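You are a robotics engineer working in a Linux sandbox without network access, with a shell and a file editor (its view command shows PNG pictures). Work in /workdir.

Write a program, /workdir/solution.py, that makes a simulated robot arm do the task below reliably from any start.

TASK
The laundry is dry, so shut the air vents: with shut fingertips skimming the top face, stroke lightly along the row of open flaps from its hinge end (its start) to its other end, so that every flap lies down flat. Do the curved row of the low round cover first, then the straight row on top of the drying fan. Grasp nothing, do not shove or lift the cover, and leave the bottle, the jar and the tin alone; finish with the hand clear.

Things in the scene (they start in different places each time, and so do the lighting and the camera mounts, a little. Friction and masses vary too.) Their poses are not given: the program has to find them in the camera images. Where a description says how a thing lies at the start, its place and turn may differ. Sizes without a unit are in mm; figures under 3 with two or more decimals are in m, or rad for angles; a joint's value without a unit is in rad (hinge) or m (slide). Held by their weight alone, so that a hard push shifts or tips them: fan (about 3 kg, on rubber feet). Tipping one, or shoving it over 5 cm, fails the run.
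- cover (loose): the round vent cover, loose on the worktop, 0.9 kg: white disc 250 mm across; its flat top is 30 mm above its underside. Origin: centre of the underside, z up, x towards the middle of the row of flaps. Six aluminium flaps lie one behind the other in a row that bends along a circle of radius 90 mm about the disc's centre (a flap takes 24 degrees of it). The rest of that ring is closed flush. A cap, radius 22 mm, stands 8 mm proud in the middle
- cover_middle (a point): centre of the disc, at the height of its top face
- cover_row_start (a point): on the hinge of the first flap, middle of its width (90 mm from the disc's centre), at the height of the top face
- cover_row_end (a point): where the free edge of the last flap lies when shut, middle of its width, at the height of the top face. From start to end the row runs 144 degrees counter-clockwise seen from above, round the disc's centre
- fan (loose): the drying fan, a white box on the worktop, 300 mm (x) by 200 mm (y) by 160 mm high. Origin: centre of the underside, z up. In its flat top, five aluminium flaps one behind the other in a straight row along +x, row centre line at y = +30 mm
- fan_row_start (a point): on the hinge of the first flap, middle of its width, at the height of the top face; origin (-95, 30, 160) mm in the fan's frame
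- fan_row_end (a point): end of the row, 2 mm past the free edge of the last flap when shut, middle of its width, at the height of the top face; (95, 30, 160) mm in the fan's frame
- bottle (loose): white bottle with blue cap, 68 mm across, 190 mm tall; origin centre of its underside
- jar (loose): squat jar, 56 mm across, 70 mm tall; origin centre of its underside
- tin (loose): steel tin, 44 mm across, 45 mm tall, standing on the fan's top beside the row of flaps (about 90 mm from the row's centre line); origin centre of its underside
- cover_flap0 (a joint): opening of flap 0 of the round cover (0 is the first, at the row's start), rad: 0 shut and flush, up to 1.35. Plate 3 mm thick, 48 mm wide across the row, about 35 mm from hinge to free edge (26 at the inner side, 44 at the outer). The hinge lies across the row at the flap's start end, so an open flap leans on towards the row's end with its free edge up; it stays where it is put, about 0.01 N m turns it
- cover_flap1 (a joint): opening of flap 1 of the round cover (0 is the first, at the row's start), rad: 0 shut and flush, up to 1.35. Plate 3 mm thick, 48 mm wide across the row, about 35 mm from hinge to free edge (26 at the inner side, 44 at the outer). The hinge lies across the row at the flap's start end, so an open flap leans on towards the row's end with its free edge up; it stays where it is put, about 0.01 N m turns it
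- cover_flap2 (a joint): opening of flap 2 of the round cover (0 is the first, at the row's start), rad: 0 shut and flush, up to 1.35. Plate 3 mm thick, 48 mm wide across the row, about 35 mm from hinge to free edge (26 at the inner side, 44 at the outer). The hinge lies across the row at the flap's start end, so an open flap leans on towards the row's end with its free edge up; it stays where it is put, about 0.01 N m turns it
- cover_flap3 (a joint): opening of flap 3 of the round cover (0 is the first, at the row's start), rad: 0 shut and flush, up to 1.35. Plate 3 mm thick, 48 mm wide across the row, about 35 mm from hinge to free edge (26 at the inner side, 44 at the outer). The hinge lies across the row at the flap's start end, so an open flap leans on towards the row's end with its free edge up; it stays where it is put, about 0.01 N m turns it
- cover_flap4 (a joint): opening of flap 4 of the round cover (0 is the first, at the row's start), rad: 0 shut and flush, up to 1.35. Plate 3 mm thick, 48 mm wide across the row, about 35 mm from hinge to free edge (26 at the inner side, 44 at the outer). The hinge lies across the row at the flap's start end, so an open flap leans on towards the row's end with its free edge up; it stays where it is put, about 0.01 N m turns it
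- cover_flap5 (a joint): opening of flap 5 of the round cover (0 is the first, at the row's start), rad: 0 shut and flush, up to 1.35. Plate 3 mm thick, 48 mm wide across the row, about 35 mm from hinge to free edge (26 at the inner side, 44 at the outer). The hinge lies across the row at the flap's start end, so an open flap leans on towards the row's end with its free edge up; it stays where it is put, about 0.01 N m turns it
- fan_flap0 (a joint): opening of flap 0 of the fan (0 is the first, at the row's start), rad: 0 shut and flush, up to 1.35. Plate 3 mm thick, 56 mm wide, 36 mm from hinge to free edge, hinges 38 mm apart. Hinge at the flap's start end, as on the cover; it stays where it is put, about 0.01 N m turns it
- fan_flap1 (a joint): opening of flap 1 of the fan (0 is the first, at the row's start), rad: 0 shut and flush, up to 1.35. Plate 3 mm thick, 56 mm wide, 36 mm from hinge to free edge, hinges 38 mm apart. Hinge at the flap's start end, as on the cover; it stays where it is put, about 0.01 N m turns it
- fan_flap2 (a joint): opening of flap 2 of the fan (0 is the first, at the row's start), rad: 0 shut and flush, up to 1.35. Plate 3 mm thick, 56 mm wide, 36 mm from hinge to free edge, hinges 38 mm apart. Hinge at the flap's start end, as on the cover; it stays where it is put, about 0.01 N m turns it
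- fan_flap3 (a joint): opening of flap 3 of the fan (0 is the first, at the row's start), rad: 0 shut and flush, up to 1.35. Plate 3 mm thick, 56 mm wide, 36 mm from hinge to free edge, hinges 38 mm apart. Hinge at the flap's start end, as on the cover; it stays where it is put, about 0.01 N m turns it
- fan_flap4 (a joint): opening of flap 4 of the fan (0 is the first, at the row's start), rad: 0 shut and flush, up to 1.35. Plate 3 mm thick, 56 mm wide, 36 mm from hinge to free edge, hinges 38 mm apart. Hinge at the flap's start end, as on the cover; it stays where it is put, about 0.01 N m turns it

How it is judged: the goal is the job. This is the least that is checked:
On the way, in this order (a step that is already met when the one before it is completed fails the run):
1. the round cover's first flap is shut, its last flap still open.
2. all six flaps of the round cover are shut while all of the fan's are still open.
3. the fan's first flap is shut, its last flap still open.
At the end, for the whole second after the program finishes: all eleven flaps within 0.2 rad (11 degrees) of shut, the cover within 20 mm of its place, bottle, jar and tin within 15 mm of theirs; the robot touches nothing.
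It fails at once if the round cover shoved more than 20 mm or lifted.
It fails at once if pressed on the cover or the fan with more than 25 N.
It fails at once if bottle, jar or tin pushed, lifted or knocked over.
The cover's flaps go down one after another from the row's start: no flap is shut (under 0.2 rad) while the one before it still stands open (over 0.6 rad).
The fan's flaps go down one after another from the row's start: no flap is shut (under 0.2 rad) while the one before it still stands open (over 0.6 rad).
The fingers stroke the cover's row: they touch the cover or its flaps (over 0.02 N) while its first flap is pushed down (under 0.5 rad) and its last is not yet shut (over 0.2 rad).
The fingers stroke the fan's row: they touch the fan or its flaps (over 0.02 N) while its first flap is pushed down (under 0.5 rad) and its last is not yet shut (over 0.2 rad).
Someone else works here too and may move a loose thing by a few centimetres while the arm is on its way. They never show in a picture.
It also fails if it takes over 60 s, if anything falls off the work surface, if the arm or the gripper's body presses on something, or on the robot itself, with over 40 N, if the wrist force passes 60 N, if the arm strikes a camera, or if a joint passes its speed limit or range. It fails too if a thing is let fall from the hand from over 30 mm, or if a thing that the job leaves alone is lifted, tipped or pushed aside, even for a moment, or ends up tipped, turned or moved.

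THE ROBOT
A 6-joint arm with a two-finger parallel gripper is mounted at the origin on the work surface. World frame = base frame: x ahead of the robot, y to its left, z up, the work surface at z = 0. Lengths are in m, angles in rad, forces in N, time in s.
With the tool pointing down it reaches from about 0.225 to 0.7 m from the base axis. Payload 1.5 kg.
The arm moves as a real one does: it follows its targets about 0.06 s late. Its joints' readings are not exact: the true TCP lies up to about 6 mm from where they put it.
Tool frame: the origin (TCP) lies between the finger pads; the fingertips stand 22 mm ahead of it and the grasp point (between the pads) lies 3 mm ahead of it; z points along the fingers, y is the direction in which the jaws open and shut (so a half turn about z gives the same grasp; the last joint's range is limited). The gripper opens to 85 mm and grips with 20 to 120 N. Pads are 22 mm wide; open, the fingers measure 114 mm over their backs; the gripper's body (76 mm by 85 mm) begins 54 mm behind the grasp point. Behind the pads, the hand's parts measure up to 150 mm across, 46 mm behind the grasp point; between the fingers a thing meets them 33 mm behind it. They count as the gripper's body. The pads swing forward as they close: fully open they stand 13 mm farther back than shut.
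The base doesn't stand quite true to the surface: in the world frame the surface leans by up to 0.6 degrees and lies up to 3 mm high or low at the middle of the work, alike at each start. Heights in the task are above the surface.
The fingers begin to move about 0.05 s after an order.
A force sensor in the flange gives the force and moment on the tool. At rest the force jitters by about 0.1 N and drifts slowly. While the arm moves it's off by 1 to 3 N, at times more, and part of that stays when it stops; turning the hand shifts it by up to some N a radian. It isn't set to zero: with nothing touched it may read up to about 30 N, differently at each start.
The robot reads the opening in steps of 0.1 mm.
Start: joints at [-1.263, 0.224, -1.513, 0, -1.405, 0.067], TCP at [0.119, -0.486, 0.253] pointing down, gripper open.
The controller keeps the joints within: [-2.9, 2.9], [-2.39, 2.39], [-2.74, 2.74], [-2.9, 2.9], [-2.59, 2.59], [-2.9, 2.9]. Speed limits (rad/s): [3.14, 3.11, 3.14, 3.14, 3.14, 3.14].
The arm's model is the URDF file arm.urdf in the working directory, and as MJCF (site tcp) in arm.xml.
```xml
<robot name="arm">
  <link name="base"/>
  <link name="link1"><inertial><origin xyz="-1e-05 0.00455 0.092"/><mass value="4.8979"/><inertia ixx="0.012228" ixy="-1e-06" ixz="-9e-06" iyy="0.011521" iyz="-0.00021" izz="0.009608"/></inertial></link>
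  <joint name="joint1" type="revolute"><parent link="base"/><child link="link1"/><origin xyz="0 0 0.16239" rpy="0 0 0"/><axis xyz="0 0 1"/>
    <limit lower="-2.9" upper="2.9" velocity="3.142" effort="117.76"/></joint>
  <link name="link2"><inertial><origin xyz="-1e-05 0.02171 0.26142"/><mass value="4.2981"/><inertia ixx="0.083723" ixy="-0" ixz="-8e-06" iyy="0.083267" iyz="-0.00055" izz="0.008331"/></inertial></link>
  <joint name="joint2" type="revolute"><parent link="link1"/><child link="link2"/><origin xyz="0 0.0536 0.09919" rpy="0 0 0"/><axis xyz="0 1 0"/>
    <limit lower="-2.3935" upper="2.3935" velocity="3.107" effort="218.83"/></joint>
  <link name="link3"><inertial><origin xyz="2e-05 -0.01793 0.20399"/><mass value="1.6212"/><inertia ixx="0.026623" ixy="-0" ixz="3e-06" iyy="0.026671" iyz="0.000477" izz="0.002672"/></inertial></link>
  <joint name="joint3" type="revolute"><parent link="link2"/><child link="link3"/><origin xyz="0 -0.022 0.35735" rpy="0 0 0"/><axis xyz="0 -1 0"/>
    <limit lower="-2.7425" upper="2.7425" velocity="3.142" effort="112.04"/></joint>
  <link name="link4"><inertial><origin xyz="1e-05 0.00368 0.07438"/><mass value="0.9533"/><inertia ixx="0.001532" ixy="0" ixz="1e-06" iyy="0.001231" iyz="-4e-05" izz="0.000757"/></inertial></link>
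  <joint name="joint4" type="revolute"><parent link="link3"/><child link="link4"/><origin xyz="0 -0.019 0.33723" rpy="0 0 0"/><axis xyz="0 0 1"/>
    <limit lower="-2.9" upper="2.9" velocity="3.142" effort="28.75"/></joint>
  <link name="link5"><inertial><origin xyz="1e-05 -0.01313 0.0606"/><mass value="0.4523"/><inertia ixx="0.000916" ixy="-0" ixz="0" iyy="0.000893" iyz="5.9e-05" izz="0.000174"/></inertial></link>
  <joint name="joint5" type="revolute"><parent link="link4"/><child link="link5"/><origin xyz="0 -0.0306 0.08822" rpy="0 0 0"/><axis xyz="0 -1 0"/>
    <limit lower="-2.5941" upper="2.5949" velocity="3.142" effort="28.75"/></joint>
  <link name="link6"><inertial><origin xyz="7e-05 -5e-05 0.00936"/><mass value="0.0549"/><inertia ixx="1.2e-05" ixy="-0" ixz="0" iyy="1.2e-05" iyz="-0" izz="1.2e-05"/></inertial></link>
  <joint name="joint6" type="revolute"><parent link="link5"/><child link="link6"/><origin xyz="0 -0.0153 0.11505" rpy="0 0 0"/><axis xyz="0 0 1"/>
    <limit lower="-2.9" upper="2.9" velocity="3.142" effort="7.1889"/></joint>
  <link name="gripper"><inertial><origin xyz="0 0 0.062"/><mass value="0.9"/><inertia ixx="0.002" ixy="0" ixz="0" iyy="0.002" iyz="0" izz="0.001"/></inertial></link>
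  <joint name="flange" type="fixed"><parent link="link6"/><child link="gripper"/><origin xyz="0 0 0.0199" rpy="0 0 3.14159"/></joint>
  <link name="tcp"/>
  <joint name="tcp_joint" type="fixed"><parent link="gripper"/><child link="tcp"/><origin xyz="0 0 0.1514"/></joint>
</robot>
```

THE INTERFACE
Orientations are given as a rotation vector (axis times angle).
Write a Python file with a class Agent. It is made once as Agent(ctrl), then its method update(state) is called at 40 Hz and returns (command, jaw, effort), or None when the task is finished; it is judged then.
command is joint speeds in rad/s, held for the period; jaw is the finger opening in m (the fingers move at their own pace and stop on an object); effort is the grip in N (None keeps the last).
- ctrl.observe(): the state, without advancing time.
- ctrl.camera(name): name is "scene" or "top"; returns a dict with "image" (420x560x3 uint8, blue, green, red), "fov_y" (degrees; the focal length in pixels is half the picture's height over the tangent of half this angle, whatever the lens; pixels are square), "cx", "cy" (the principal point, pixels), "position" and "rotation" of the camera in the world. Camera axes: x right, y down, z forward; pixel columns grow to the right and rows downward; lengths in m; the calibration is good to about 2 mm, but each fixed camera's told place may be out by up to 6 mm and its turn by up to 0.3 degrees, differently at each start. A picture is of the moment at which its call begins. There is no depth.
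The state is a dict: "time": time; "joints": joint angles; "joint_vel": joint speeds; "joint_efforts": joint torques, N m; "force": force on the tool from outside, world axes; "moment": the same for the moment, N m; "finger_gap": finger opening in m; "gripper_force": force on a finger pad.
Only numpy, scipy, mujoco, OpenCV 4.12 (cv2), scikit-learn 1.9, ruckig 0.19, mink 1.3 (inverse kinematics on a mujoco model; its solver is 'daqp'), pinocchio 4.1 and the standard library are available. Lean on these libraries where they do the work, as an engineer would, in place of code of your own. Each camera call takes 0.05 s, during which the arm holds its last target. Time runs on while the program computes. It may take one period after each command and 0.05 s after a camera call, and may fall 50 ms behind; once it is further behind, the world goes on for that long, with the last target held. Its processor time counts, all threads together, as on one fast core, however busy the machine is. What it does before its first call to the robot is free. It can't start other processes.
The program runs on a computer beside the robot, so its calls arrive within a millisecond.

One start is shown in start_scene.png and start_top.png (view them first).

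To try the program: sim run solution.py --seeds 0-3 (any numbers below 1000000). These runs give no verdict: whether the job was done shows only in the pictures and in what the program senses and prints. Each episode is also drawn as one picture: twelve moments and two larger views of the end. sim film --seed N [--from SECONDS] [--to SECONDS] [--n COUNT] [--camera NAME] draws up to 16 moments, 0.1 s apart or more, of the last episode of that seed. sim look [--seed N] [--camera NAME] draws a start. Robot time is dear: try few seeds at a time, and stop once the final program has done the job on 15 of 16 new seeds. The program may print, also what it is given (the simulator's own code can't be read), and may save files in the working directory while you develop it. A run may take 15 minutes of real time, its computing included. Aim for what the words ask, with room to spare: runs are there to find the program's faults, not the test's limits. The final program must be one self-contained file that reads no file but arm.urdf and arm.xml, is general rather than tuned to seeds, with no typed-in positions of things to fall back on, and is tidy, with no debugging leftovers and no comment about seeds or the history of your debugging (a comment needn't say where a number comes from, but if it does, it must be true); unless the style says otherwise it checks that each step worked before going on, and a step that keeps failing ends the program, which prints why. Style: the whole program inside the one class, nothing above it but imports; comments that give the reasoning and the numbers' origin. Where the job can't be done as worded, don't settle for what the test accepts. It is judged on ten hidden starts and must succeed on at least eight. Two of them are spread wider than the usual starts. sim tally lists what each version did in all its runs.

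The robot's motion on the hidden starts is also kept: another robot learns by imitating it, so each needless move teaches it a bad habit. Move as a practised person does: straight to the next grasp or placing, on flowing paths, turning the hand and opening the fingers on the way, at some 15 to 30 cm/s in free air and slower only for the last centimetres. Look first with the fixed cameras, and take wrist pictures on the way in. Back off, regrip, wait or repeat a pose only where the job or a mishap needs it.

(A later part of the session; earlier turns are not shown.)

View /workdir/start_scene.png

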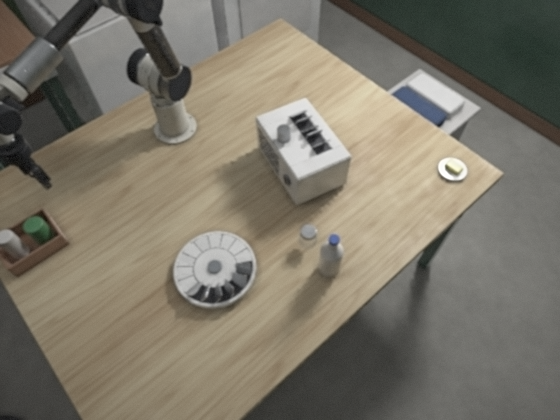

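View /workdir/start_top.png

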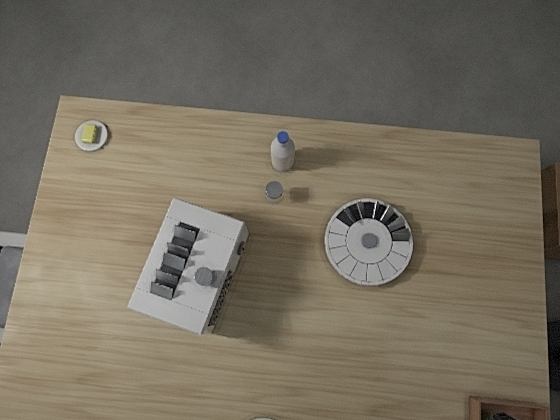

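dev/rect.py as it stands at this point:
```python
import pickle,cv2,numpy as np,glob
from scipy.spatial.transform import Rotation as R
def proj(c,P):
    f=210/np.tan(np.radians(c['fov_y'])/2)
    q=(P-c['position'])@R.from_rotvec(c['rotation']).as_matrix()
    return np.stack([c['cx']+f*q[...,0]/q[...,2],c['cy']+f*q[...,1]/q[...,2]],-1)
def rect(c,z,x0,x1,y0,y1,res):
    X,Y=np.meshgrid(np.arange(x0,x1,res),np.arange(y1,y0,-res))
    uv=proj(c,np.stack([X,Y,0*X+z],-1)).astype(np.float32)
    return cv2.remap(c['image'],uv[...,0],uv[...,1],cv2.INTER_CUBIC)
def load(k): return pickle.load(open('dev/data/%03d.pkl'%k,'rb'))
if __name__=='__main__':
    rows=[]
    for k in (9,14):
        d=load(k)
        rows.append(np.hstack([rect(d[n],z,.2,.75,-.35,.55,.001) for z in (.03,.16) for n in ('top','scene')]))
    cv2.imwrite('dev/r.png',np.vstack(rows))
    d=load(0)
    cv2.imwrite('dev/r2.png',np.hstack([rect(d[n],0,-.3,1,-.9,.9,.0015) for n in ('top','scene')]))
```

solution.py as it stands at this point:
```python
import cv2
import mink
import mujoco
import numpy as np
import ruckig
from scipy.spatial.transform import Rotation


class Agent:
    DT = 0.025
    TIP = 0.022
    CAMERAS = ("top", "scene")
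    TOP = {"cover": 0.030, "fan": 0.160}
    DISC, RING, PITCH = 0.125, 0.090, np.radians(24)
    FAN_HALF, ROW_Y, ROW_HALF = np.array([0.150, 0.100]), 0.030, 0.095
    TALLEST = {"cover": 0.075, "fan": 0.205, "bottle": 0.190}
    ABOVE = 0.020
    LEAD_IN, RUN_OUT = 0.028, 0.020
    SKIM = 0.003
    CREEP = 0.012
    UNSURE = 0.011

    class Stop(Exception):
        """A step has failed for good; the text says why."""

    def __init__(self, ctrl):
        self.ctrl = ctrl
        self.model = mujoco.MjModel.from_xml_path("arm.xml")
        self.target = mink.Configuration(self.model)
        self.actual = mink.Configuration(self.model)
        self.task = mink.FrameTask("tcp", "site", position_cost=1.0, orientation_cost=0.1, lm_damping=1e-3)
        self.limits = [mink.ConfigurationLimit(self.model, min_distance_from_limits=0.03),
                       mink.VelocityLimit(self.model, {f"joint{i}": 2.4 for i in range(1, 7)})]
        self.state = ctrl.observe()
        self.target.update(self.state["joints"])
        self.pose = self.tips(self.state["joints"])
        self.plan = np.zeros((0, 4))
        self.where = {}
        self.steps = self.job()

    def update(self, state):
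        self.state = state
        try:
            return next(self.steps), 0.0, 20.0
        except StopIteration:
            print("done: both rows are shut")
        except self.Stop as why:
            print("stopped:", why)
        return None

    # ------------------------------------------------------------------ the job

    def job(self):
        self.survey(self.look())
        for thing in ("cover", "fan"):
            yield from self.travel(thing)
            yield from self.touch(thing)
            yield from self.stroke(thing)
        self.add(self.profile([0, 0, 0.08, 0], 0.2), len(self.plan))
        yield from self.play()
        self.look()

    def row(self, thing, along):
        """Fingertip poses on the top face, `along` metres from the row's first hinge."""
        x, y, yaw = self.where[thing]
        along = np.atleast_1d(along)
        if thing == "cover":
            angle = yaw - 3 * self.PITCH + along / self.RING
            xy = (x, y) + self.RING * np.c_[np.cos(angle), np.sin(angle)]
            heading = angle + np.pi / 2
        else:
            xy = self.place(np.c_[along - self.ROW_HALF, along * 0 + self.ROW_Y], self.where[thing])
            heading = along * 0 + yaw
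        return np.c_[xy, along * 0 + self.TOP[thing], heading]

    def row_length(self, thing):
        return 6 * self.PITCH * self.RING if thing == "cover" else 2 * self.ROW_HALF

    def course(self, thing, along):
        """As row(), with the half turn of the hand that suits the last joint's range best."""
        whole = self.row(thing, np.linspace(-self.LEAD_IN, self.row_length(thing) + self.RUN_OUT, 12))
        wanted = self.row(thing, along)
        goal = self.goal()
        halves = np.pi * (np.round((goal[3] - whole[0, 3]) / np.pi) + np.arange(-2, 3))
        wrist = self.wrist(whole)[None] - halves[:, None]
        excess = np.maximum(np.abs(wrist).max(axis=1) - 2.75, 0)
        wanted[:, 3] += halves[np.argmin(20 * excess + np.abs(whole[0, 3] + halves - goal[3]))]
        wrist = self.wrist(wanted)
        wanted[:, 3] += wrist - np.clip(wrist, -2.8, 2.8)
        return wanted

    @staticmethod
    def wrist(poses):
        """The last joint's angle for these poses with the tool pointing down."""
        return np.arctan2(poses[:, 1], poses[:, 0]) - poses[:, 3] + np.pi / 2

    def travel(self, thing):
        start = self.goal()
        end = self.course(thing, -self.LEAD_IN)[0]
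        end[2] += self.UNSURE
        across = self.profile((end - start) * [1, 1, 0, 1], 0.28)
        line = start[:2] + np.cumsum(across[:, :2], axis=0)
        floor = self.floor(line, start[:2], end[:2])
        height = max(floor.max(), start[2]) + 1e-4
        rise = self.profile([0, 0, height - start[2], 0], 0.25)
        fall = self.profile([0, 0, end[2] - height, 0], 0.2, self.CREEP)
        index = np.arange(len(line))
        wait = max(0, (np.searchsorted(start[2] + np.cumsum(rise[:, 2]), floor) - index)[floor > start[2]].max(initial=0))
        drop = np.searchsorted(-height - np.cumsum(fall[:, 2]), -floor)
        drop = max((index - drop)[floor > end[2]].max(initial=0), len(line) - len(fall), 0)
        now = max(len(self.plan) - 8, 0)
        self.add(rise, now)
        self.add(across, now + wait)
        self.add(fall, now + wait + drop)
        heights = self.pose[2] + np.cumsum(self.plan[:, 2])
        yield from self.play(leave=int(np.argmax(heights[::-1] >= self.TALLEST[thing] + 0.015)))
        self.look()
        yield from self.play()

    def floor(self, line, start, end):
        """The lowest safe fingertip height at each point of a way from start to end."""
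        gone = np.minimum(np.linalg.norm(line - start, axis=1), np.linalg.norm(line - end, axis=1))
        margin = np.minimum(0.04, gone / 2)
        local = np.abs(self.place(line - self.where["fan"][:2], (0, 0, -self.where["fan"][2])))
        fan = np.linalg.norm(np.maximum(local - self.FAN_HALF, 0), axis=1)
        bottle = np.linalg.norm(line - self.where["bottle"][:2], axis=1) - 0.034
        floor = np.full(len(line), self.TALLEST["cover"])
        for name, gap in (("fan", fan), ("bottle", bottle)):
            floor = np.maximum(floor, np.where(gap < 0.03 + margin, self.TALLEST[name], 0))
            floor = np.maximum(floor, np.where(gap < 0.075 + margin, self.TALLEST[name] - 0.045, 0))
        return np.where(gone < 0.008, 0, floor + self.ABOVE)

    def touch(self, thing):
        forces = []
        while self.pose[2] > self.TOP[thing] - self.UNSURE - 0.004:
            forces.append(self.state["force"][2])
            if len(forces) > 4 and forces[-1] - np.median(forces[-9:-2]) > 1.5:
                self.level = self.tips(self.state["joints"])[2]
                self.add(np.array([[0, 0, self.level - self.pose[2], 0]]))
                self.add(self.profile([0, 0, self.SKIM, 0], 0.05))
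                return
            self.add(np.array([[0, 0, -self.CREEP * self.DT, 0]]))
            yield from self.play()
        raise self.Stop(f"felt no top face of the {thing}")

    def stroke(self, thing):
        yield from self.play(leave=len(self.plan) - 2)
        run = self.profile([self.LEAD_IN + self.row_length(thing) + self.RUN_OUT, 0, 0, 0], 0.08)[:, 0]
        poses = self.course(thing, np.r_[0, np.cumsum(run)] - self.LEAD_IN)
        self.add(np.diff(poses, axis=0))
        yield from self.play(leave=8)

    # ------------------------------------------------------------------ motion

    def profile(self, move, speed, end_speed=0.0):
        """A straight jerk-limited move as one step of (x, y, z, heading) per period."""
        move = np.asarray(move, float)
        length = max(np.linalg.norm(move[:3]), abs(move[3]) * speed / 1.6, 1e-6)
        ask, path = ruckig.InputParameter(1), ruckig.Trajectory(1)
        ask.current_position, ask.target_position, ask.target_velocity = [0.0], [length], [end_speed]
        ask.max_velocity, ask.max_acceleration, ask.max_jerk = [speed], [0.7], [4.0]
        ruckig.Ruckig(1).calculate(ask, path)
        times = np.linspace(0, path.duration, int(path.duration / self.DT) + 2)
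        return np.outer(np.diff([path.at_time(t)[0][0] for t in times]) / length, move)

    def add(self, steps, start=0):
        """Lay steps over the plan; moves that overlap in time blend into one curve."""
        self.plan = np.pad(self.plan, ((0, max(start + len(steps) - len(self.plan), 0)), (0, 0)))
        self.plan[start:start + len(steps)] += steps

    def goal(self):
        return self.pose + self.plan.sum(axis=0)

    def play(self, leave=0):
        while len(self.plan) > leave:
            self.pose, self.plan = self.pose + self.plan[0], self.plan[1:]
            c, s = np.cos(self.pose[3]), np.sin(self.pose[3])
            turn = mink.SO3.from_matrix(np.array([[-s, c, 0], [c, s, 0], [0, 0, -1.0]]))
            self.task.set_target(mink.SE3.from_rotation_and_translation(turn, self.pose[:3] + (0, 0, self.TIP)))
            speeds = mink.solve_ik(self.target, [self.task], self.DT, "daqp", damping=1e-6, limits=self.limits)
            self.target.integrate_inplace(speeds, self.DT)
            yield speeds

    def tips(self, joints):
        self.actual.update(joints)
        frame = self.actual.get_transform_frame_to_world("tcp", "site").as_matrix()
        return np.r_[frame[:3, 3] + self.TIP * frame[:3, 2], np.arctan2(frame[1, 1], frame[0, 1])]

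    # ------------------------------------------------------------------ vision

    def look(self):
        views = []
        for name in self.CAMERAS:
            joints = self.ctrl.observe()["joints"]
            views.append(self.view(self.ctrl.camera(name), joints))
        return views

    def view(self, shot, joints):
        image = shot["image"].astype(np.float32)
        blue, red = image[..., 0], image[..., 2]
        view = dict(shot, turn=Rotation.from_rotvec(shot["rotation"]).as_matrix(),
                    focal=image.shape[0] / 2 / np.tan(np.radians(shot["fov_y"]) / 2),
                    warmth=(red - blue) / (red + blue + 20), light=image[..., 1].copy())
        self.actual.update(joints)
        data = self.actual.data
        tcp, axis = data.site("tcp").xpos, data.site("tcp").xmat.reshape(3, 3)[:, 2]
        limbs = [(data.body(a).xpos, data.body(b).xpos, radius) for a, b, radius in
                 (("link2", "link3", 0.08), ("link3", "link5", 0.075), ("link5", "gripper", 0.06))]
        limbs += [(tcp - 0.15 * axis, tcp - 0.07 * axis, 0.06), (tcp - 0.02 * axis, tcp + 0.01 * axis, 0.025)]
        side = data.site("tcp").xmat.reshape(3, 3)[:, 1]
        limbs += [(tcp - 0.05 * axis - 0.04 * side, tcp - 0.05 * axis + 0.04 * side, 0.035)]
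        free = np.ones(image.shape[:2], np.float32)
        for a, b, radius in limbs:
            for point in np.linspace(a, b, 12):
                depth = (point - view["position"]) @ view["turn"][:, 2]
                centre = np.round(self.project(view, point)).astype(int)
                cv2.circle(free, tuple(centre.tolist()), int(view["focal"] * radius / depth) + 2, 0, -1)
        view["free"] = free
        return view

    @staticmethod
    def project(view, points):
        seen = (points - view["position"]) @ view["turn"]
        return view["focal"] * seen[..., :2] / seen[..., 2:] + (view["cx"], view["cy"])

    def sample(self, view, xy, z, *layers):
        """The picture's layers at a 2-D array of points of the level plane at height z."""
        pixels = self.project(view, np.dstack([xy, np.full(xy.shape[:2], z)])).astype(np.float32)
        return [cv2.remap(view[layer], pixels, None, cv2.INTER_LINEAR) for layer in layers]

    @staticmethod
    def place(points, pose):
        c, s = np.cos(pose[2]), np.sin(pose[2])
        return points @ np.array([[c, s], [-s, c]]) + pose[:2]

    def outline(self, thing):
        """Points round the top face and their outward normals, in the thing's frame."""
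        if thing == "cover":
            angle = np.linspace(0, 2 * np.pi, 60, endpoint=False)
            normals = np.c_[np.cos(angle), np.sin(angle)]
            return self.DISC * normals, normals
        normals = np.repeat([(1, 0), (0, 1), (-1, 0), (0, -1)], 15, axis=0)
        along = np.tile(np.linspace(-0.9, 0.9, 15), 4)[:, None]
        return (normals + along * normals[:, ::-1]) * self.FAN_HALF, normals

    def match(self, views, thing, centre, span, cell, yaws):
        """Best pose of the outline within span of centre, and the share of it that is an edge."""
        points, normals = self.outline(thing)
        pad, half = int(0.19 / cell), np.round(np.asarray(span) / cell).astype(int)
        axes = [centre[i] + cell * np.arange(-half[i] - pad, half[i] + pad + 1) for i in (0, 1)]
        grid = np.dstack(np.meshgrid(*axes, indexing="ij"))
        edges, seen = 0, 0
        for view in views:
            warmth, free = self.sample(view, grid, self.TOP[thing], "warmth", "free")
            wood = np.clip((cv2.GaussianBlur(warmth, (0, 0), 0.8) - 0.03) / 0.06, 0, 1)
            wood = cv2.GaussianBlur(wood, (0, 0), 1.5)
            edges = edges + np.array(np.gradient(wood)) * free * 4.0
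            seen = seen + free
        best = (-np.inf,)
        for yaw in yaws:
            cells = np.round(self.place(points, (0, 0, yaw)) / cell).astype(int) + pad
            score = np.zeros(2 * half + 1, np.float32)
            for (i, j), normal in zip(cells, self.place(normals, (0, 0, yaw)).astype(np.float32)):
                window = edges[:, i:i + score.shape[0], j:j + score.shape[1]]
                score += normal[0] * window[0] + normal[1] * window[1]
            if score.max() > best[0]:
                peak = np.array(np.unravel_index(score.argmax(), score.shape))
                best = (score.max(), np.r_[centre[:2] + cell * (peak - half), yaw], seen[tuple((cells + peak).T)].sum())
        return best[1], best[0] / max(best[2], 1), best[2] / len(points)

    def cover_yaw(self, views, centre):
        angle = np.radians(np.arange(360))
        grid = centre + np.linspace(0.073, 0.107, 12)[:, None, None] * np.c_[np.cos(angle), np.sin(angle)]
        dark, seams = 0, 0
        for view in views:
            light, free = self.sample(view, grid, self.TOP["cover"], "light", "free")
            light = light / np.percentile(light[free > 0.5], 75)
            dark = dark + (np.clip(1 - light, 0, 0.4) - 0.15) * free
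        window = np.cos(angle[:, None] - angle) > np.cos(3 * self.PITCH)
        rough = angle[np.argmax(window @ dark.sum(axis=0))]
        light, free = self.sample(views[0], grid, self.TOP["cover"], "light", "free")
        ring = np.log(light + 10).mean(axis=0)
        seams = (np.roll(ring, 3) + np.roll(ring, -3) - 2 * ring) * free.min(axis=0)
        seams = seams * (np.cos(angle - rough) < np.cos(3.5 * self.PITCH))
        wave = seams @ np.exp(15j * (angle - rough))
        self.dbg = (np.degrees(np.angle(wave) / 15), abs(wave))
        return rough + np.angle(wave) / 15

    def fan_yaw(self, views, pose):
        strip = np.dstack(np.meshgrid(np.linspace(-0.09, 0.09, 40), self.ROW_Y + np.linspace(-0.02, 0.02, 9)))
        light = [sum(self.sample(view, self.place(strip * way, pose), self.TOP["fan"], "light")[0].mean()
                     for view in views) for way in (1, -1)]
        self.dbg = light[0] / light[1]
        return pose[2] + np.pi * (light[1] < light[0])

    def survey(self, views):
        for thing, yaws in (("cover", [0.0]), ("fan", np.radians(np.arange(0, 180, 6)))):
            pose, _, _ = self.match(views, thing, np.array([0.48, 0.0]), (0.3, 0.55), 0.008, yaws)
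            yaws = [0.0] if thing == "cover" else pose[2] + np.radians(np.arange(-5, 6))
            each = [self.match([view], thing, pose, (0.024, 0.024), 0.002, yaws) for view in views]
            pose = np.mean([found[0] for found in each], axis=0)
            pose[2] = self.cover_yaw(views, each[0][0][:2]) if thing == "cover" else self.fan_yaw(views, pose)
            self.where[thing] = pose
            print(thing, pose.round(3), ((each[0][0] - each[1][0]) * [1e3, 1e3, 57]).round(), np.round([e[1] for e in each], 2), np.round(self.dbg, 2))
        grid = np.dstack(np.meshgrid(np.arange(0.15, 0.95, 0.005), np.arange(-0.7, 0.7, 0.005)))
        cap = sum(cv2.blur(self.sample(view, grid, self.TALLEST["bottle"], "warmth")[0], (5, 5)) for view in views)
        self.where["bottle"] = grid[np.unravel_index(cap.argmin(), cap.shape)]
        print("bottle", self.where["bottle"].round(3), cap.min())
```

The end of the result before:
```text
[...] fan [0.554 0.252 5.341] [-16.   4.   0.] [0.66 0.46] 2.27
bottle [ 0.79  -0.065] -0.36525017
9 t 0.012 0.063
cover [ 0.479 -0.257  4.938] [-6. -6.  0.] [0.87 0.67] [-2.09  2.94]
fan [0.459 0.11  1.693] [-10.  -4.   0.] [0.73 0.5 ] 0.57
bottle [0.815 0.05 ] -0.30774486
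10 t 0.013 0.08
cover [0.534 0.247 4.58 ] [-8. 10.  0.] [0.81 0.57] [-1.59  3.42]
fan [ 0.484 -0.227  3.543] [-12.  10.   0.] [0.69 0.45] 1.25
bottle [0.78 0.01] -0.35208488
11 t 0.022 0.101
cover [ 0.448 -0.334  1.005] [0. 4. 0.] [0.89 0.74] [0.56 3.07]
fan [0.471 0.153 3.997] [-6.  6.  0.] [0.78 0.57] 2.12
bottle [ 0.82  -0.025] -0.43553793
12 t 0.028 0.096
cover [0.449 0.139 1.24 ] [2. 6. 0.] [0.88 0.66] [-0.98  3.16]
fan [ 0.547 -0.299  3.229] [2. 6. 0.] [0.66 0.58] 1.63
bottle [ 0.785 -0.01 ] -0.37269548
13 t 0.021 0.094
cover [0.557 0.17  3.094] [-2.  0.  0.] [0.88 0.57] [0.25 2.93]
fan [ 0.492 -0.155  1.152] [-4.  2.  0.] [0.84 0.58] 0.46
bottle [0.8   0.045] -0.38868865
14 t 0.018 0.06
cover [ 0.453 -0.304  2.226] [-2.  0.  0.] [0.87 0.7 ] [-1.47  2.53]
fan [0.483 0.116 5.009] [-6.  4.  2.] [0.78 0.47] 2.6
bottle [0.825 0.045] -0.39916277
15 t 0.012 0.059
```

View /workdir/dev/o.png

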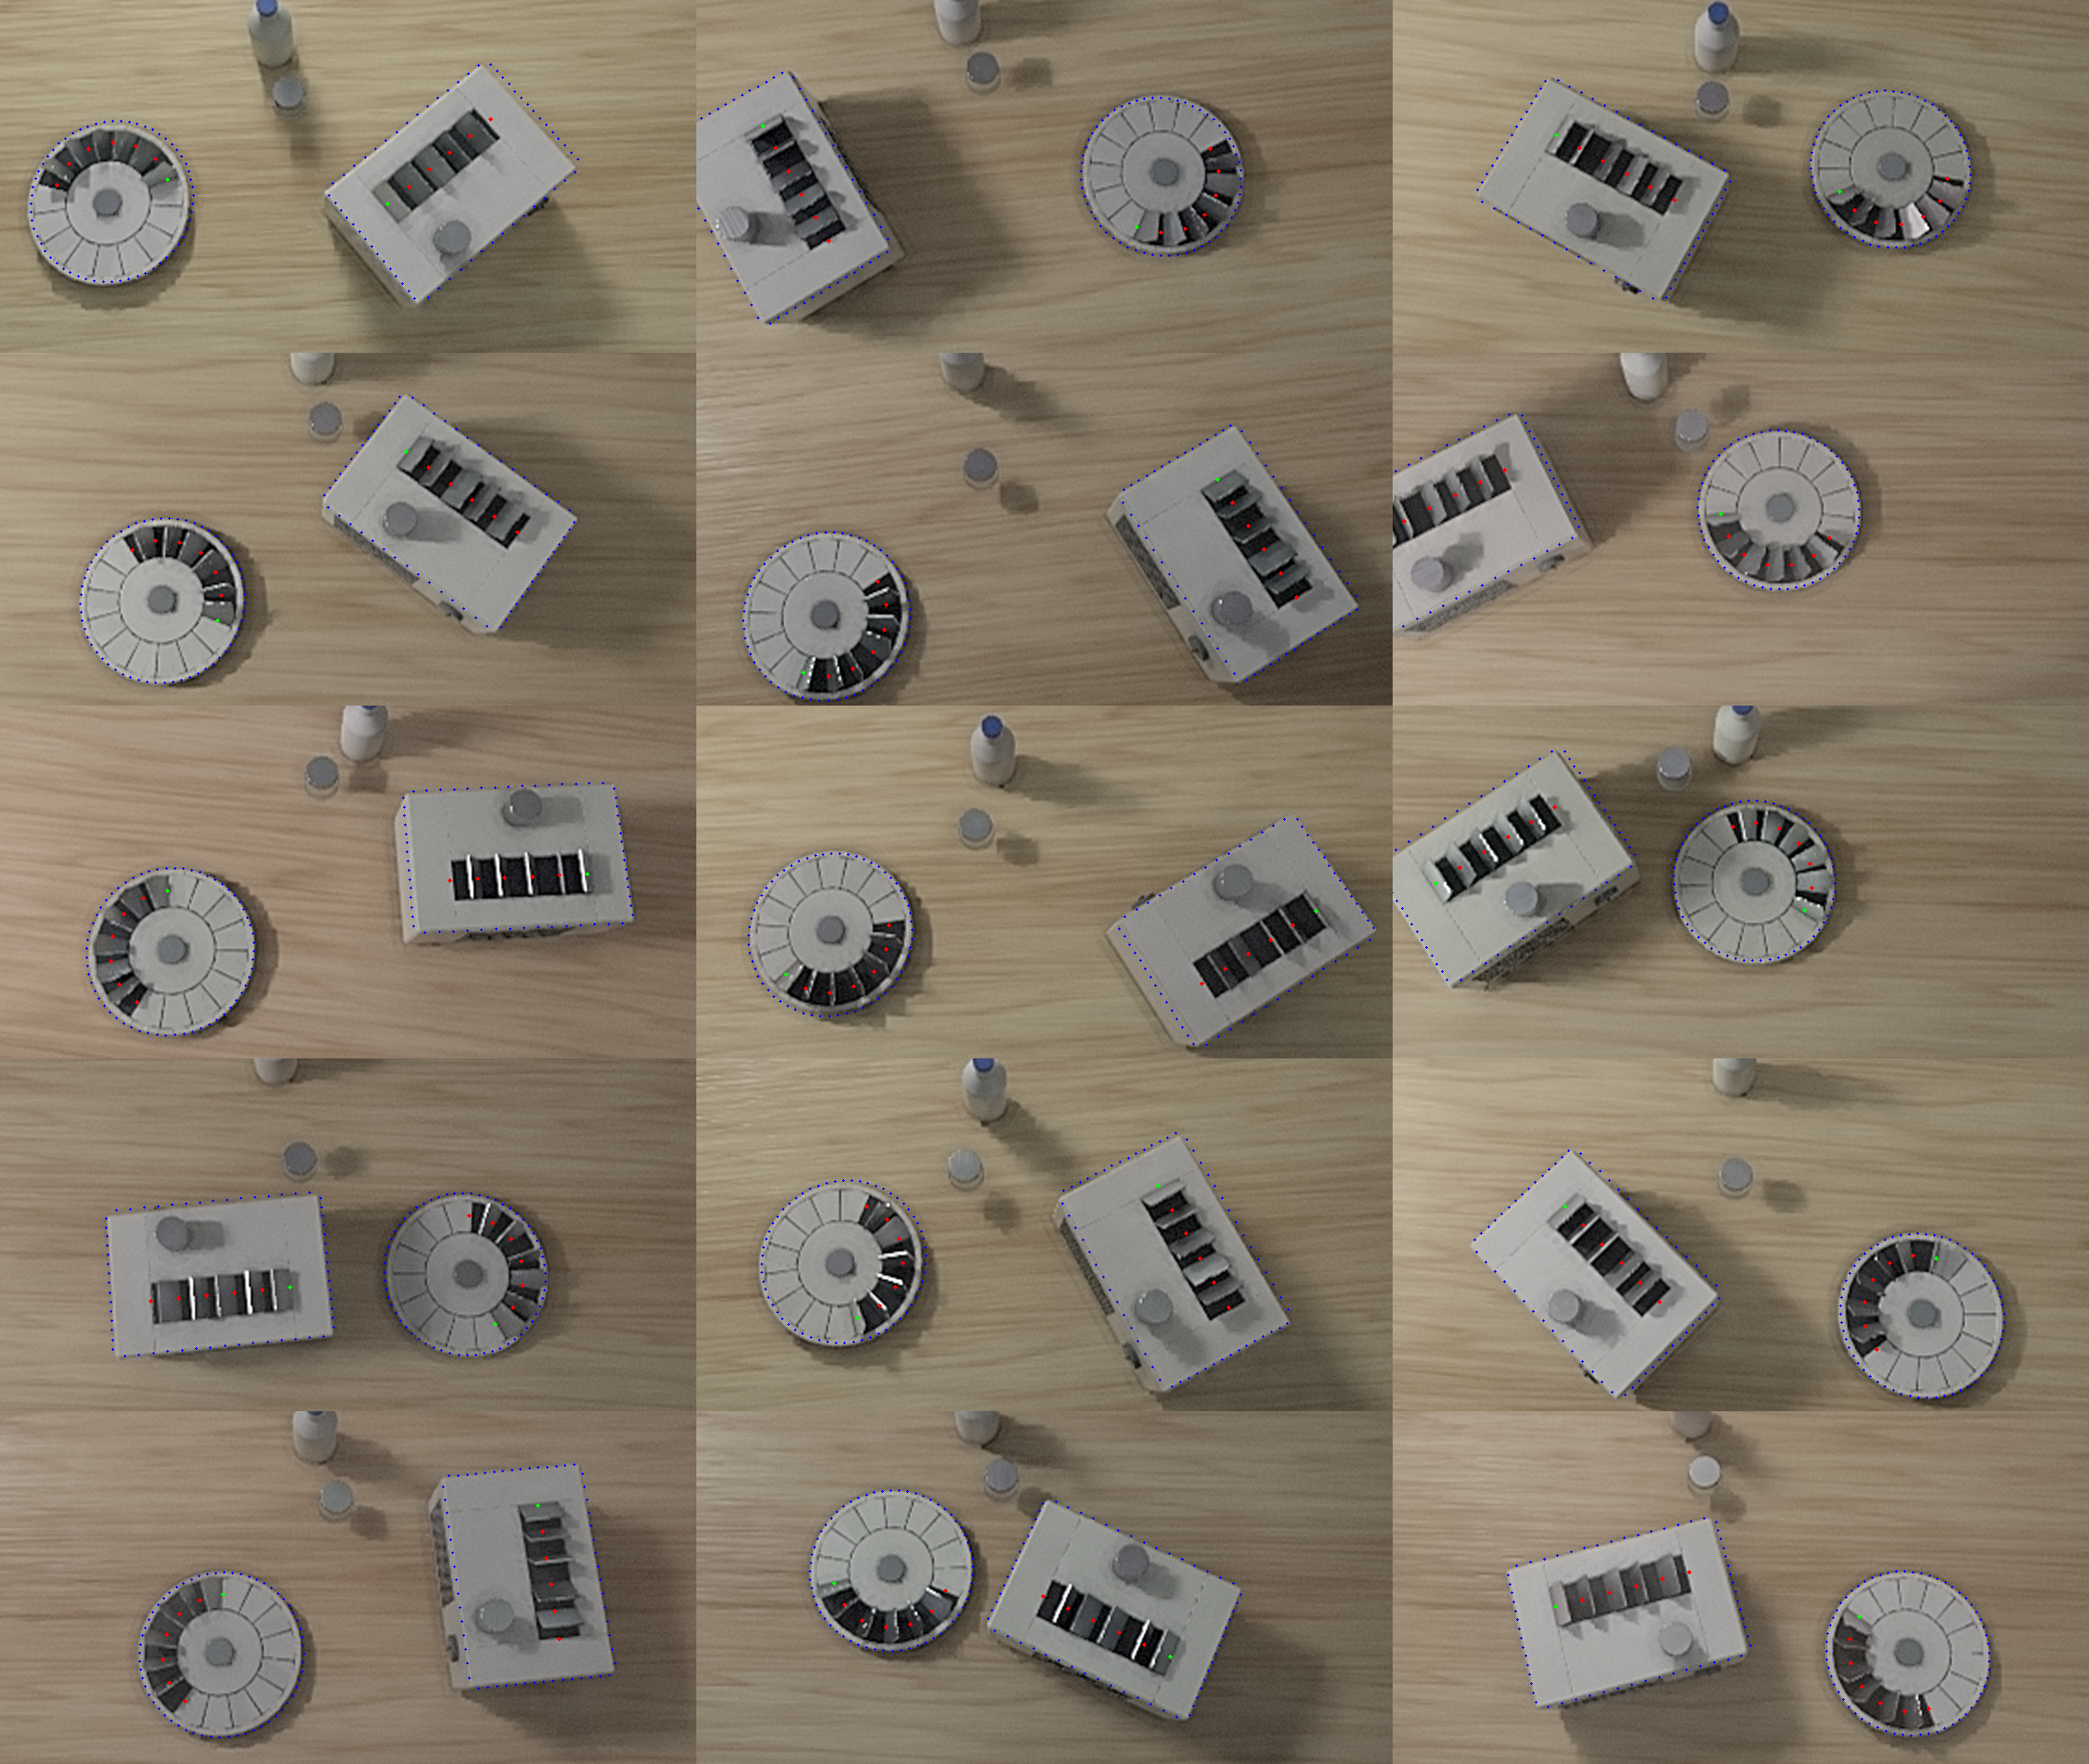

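```bash
cd /workdir; cat > dev/kin.py <<'E'
import sys,time,io,contextlib; sys.path[:0]=['dev','.']
from rect import *
from solution import Agent
class C:
    def __init__(s,d): s.d=d; s.st=dict(d['state'])
    def observe(s): return s.st
    def camera(s,n): return s.d[n]
for k in range(16):
    c=C(load(k)); a=Agent(c); L=[]
    with contextlib.redirect_stdout(io.StringIO()):
      while True:
        r=a.update(c.st)
        if r is None: break
        q=c.st['joints']+r[0]*.025; p=a.tips(q)
        f=10. if p[2]<.03 or (p[2]<.16 and np.linalg.norm(p[:2]-a.where['fan'][:2])<.14) else 0.
        c.st=dict(c.st,joints=q,force=np.array([0,0,f]))
        L.append(np.r_[p,q,r[0],np.linalg.norm(p[:3]-a.pose[:3]),a.wrist(a.pose[None])[0]-q[5]])
    L=np.array(L); print(k,len(L)/40,'q6',L[:,9].min().round(2),L[:,9].max().round(2),'v',abs(L[:,10:16]).max(0).round(1),'err',L[:,16].max().round(4),'wr',L[:,17].min().round(2),L[:,17].max().round(2),'r',np.hypot(L[:,0],L[:,1]).min().round(2),np.hypot(L[:,0],L[:,1]).max().round(2))
E
python3 dev/kin.py
```

```text
0 15.125 q6 -2.87 0.45 v [1.  1.  2.2 2.4 2.2 1.8] err 0.0109 wr 0.24 3.08 r 0.46 0.63
1 16.075 q6 -2.87 0.07 v [0.8 0.7 0.9 1.  0.9 0.9] err 0.0122 wr 1.82 3.09 r 0.35 0.7
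2 16.375 q6 -2.87 0.07 v [0.9 1.4 2.4 2.4 2.2 1.8] err 0.0151 wr -0.16 3.08 r 0.45 0.75
3 15.875 q6 -2.87 0.07 v [0.9 1.4 2.4 2.4 2.4 1.8] err 0.0099 wr 0.19 3.09 r 0.47 0.71
4 15.75 q6 -2.87 0.07 v [1.  0.7 0.6 0.5 0.7 1. ] err 0.0021 wr 2.61 3.09 r 0.28 0.65
5 16.675 q6 -2.87 0.07 v [1.2 0.9 1.9 2.4 1.9 1.8] err 0.0122 wr 0.07 3.08 r 0.26 0.66
6 16.55 q6 -2.87 0.07 v [1.  0.8 2.  2.4 2.2 2.4] err 0.0106 wr 0.2 3.09 r 0.44 0.69
7 16.975 q6 -2.87 0.07 v [1.1 0.8 1.3 2.4 1.6 1.8] err 0.0122 wr 0.18 3.08 r 0.35 0.71
8 17.275 q6 -2.87 0.07 v [1.  0.8 1.8 2.4 2.2 2.4] err 0.0113 wr 0.22 3.08 r 0.29 0.67
9 15.45 q6 -2.87 0.07 v [0.6 0.5 0.8 0.8 0.7 1. ] err 0.0061 wr 2.17 3.09 r 0.44 0.67
10 13.975 q6 -2.87 0.07 v [0.6 0.5 0.7 0.7 0.7 1. ] err 0.0044 wr 2.33 3.09 r 0.44 0.63
11 16.2 q6 -2.87 0.07 v [0.9 1.  2.2 2.4 2.2 1.8] err 0.0109 wr 0.24 3.08 r 0.3 0.66
12 15.15 q6 -2.87 0.07 v [0.6 0.6 0.7 0.6 0.6 1. ] err 0.0006 wr 2.89 3.09 r 0.42 0.65
13 16.425 q6 -2.87 0.07 v [1.1 1.4 2.4 2.4 1.6 1.8] err 0.0125 wr -0.06 3.08 r 0.38 0.74
14 16.675 q6 -2.87 0.07 v [1.1 0.8 2.2 2.4 2.4 2.4] err 0.0112 wr 0.31 3.09 r 0.35 0.62
15 15.575 q6 -2.87 0.07 v [1.1 0.6 1.8 2.4 2.4 2.4] err 0.0118 wr 0.29 3.08 r 0.43 0.58
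```

```bash
cd /workdir; python3 - <<'E'
s=open('solution.py').read()
s=s.replace("poses[:, 3] + np.pi / 2","poses[:, 3] - np.pi / 2")
s=s.replace("""            c, s = np.cos(self.pose[3]), np.sin(self.pose[3])
            turn = mink.SO3.from_matrix(np.array([[-s, c, 0], [c, s, 0], [0, 0, -1.0]]))
            self.task.set_target(mink.SE3.from_rotation_and_translation(turn, self.pose[:3] + (0, 0, self.TIP)))
""","""            self.task.set_target(self.tool_frame(self.pose))
""")
s=s.replace("""    def tips(self, joints):""","""    def tool_frame(self, pose):
        x, y, z, heading = pose
        reach = np.hypot(x, y)
        lean = 0.01 * np.logaddexp(0, (np.hypot(reach, z + 0.047) - 0.745) / 0.01) / 0.3
        c, s = np.cos(heading), np.sin(heading)
        turn = Rotation.from_rotvec(lean / reach * np.array([y, -x, 0])).as_matrix() @ [[-s, c, 0], [c, s, 0], [0, 0, -1]]
        tcp = pose[:3] - self.TIP * turn[:, 2] + (0, 0, np.abs(turn[2, :2]) @ self.PAD)
        return mink.SE3.from_rotation_and_translation(mink.SO3.from_matrix(turn), tcp)

    def tips(self, joints):""")
s=s.replace("""        return np.r_[frame[:3, 3] + self.TIP * frame[:3, 2], np.arctan2(frame[1, 1], frame[0, 1])]""","""        tips = frame[:3, 3] + self.TIP * frame[:3, 2] - (0, 0, np.abs(frame[2, :2]) @ self.PAD)
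        return np.r_[tips, joints[0] - joints[5] - np.pi / 2]""")
s=s.replace("    TIP = 0.022\n","    TIP = 0.022\n    PAD = (0.011, 0.007)\n")
open('solution.py','w').write(s)
E
python3 dev/kin.py
cat > dev/wrap.txt <<'E'

import pickle, os, time as _t
_Base = Agent
class _Ctl:
    def __init__(s,c): s.c=c; s.shots=[]
    def observe(s): return s.c.observe()
    def camera(s,n):
        st=s.c.observe(); r=s.c.camera(n); s.shots.append((n,st,r)); return r
class Agent(_Base):
    def __init__(s,ctrl):
        s.L=[]; s.n=0
        super().__init__(_Ctl(ctrl))
    def update(s,st):
        t=_t.process_time()
        r=super().update(st)
        s.L.append(dict(st,pose=s.pose.copy(),tips=s.tips(st['joints']),qt=s.target.q.copy(),cmd=None if r is None else r[0],cpu=_t.process_time()-t,where={k:np.array(v) for k,v in s.where.items()}))
        s.n+=1
        if EXTRA and s.n%EXTRA==0: s.ctrl.camera('scene')
        if r is None:
            os.makedirs('/workdir/dev/logs',exist_ok=True)
            k=len(os.listdir('/workdir/dev/logs'))
            pickle.dump((s.L,s.ctrl.shots),open('/workdir/dev/logs/%03d.pkl'%k,'wb')); print('log',k)
        return r
E
cat > dev/mk.sh <<'E'
(cat solution.py; echo "EXTRA=${1:-0}"; cat dev/wrap.txt) > dev/logged.py
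E
sh dev/mk.sh
```

```text
0 15.125 q6 -2.01 1.33 v [0.6 0.6 0.3 0.  0.4 1.6] err 0.0002 wr -0.07 -0.05 r 0.46 0.63
1 16.35 q6 -1.0 2.01 v [0.8 0.7 0.5 0.  0.4 0.9] err 0.0001 wr -0.1 -0.05 r 0.35 0.7
2 15.8 q6 -2.62 0.59 v [0.6 0.5 0.6 0.  0.4 1. ] err 0.0001 wr -0.07 -0.05 r 0.45 0.75
3 15.85 q6 -2.61 1.09 v [0.6 0.6 0.4 0.  0.4 1. ] err 0.0001 wr -0.07 -0.05 r 0.47 0.71
4 15.75 q6 -0.21 2.73 v [1.  0.7 0.6 0.  0.6 1.3] err 0.0001 wr -0.12 -0.05 r 0.28 0.65
5 16.625 q6 -2.74 1.56 v [1.1 0.8 0.7 0.  0.5 1.1] err 0.0001 wr -0.13 -0.05 r 0.26 0.66
6 16.5 q6 -1.58 1.76 v [0.6 0.6 0.8 0.  0.4 1. ] err 0.0001 wr -0.08 -0.05 r 0.44 0.69
7 16.925 q6 -2.27 0.57 v [0.8 0.8 1.2 0.  0.6 1. ] err 0.0001 wr -0.1 -0.05 r 0.35 0.71
8 17.225 q6 -1.49 1.87 v [1.  0.8 0.8 0.  0.5 1.1] err 0.0001 wr -0.11 -0.05 r 0.29 0.67
9 15.475 q6 -0.65 2.17 v [0.6 0.5 0.4 0.  0.5 1.2] err 0.0001 wr -0.08 -0.05 r 0.44 0.67
10 14.0 q6 -0.49 2.37 v [0.6 0.7 0.6 0.  0.5 1.9] err 0.0002 wr -0.08 -0.05 r 0.44 0.63
11 16.175 q6 -2.56 0.74 v [0.9 0.8 0.6 0.  0.5 1. ] err 0.0001 wr -0.11 -0.05 r 0.3 0.66
12 15.15 q6 -2.73 0.08 v [0.6 0.6 0.7 0.  0.6 1. ] err 0.0001 wr -0.08 -0.05 r 0.42 0.65
13 16.375 q6 -2.27 0.6 v [0.7 0.8 1.2 0.  0.6 1. ] err 0.0001 wr -0.09 -0.05 r 0.38 0.74
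14 16.675 q6 -1.22 2.1 v [0.8 0.8 0.6 0.  0.5 1. ] err 0.0001 wr -0.1 -0.05 r 0.35 0.62
15 15.55 q6 -1.25 2.1 v [0.6 0.6 0.5 0.  0.5 1.3] err 0.0001 wr -0.08 -0.06 r 0.43 0.58
```

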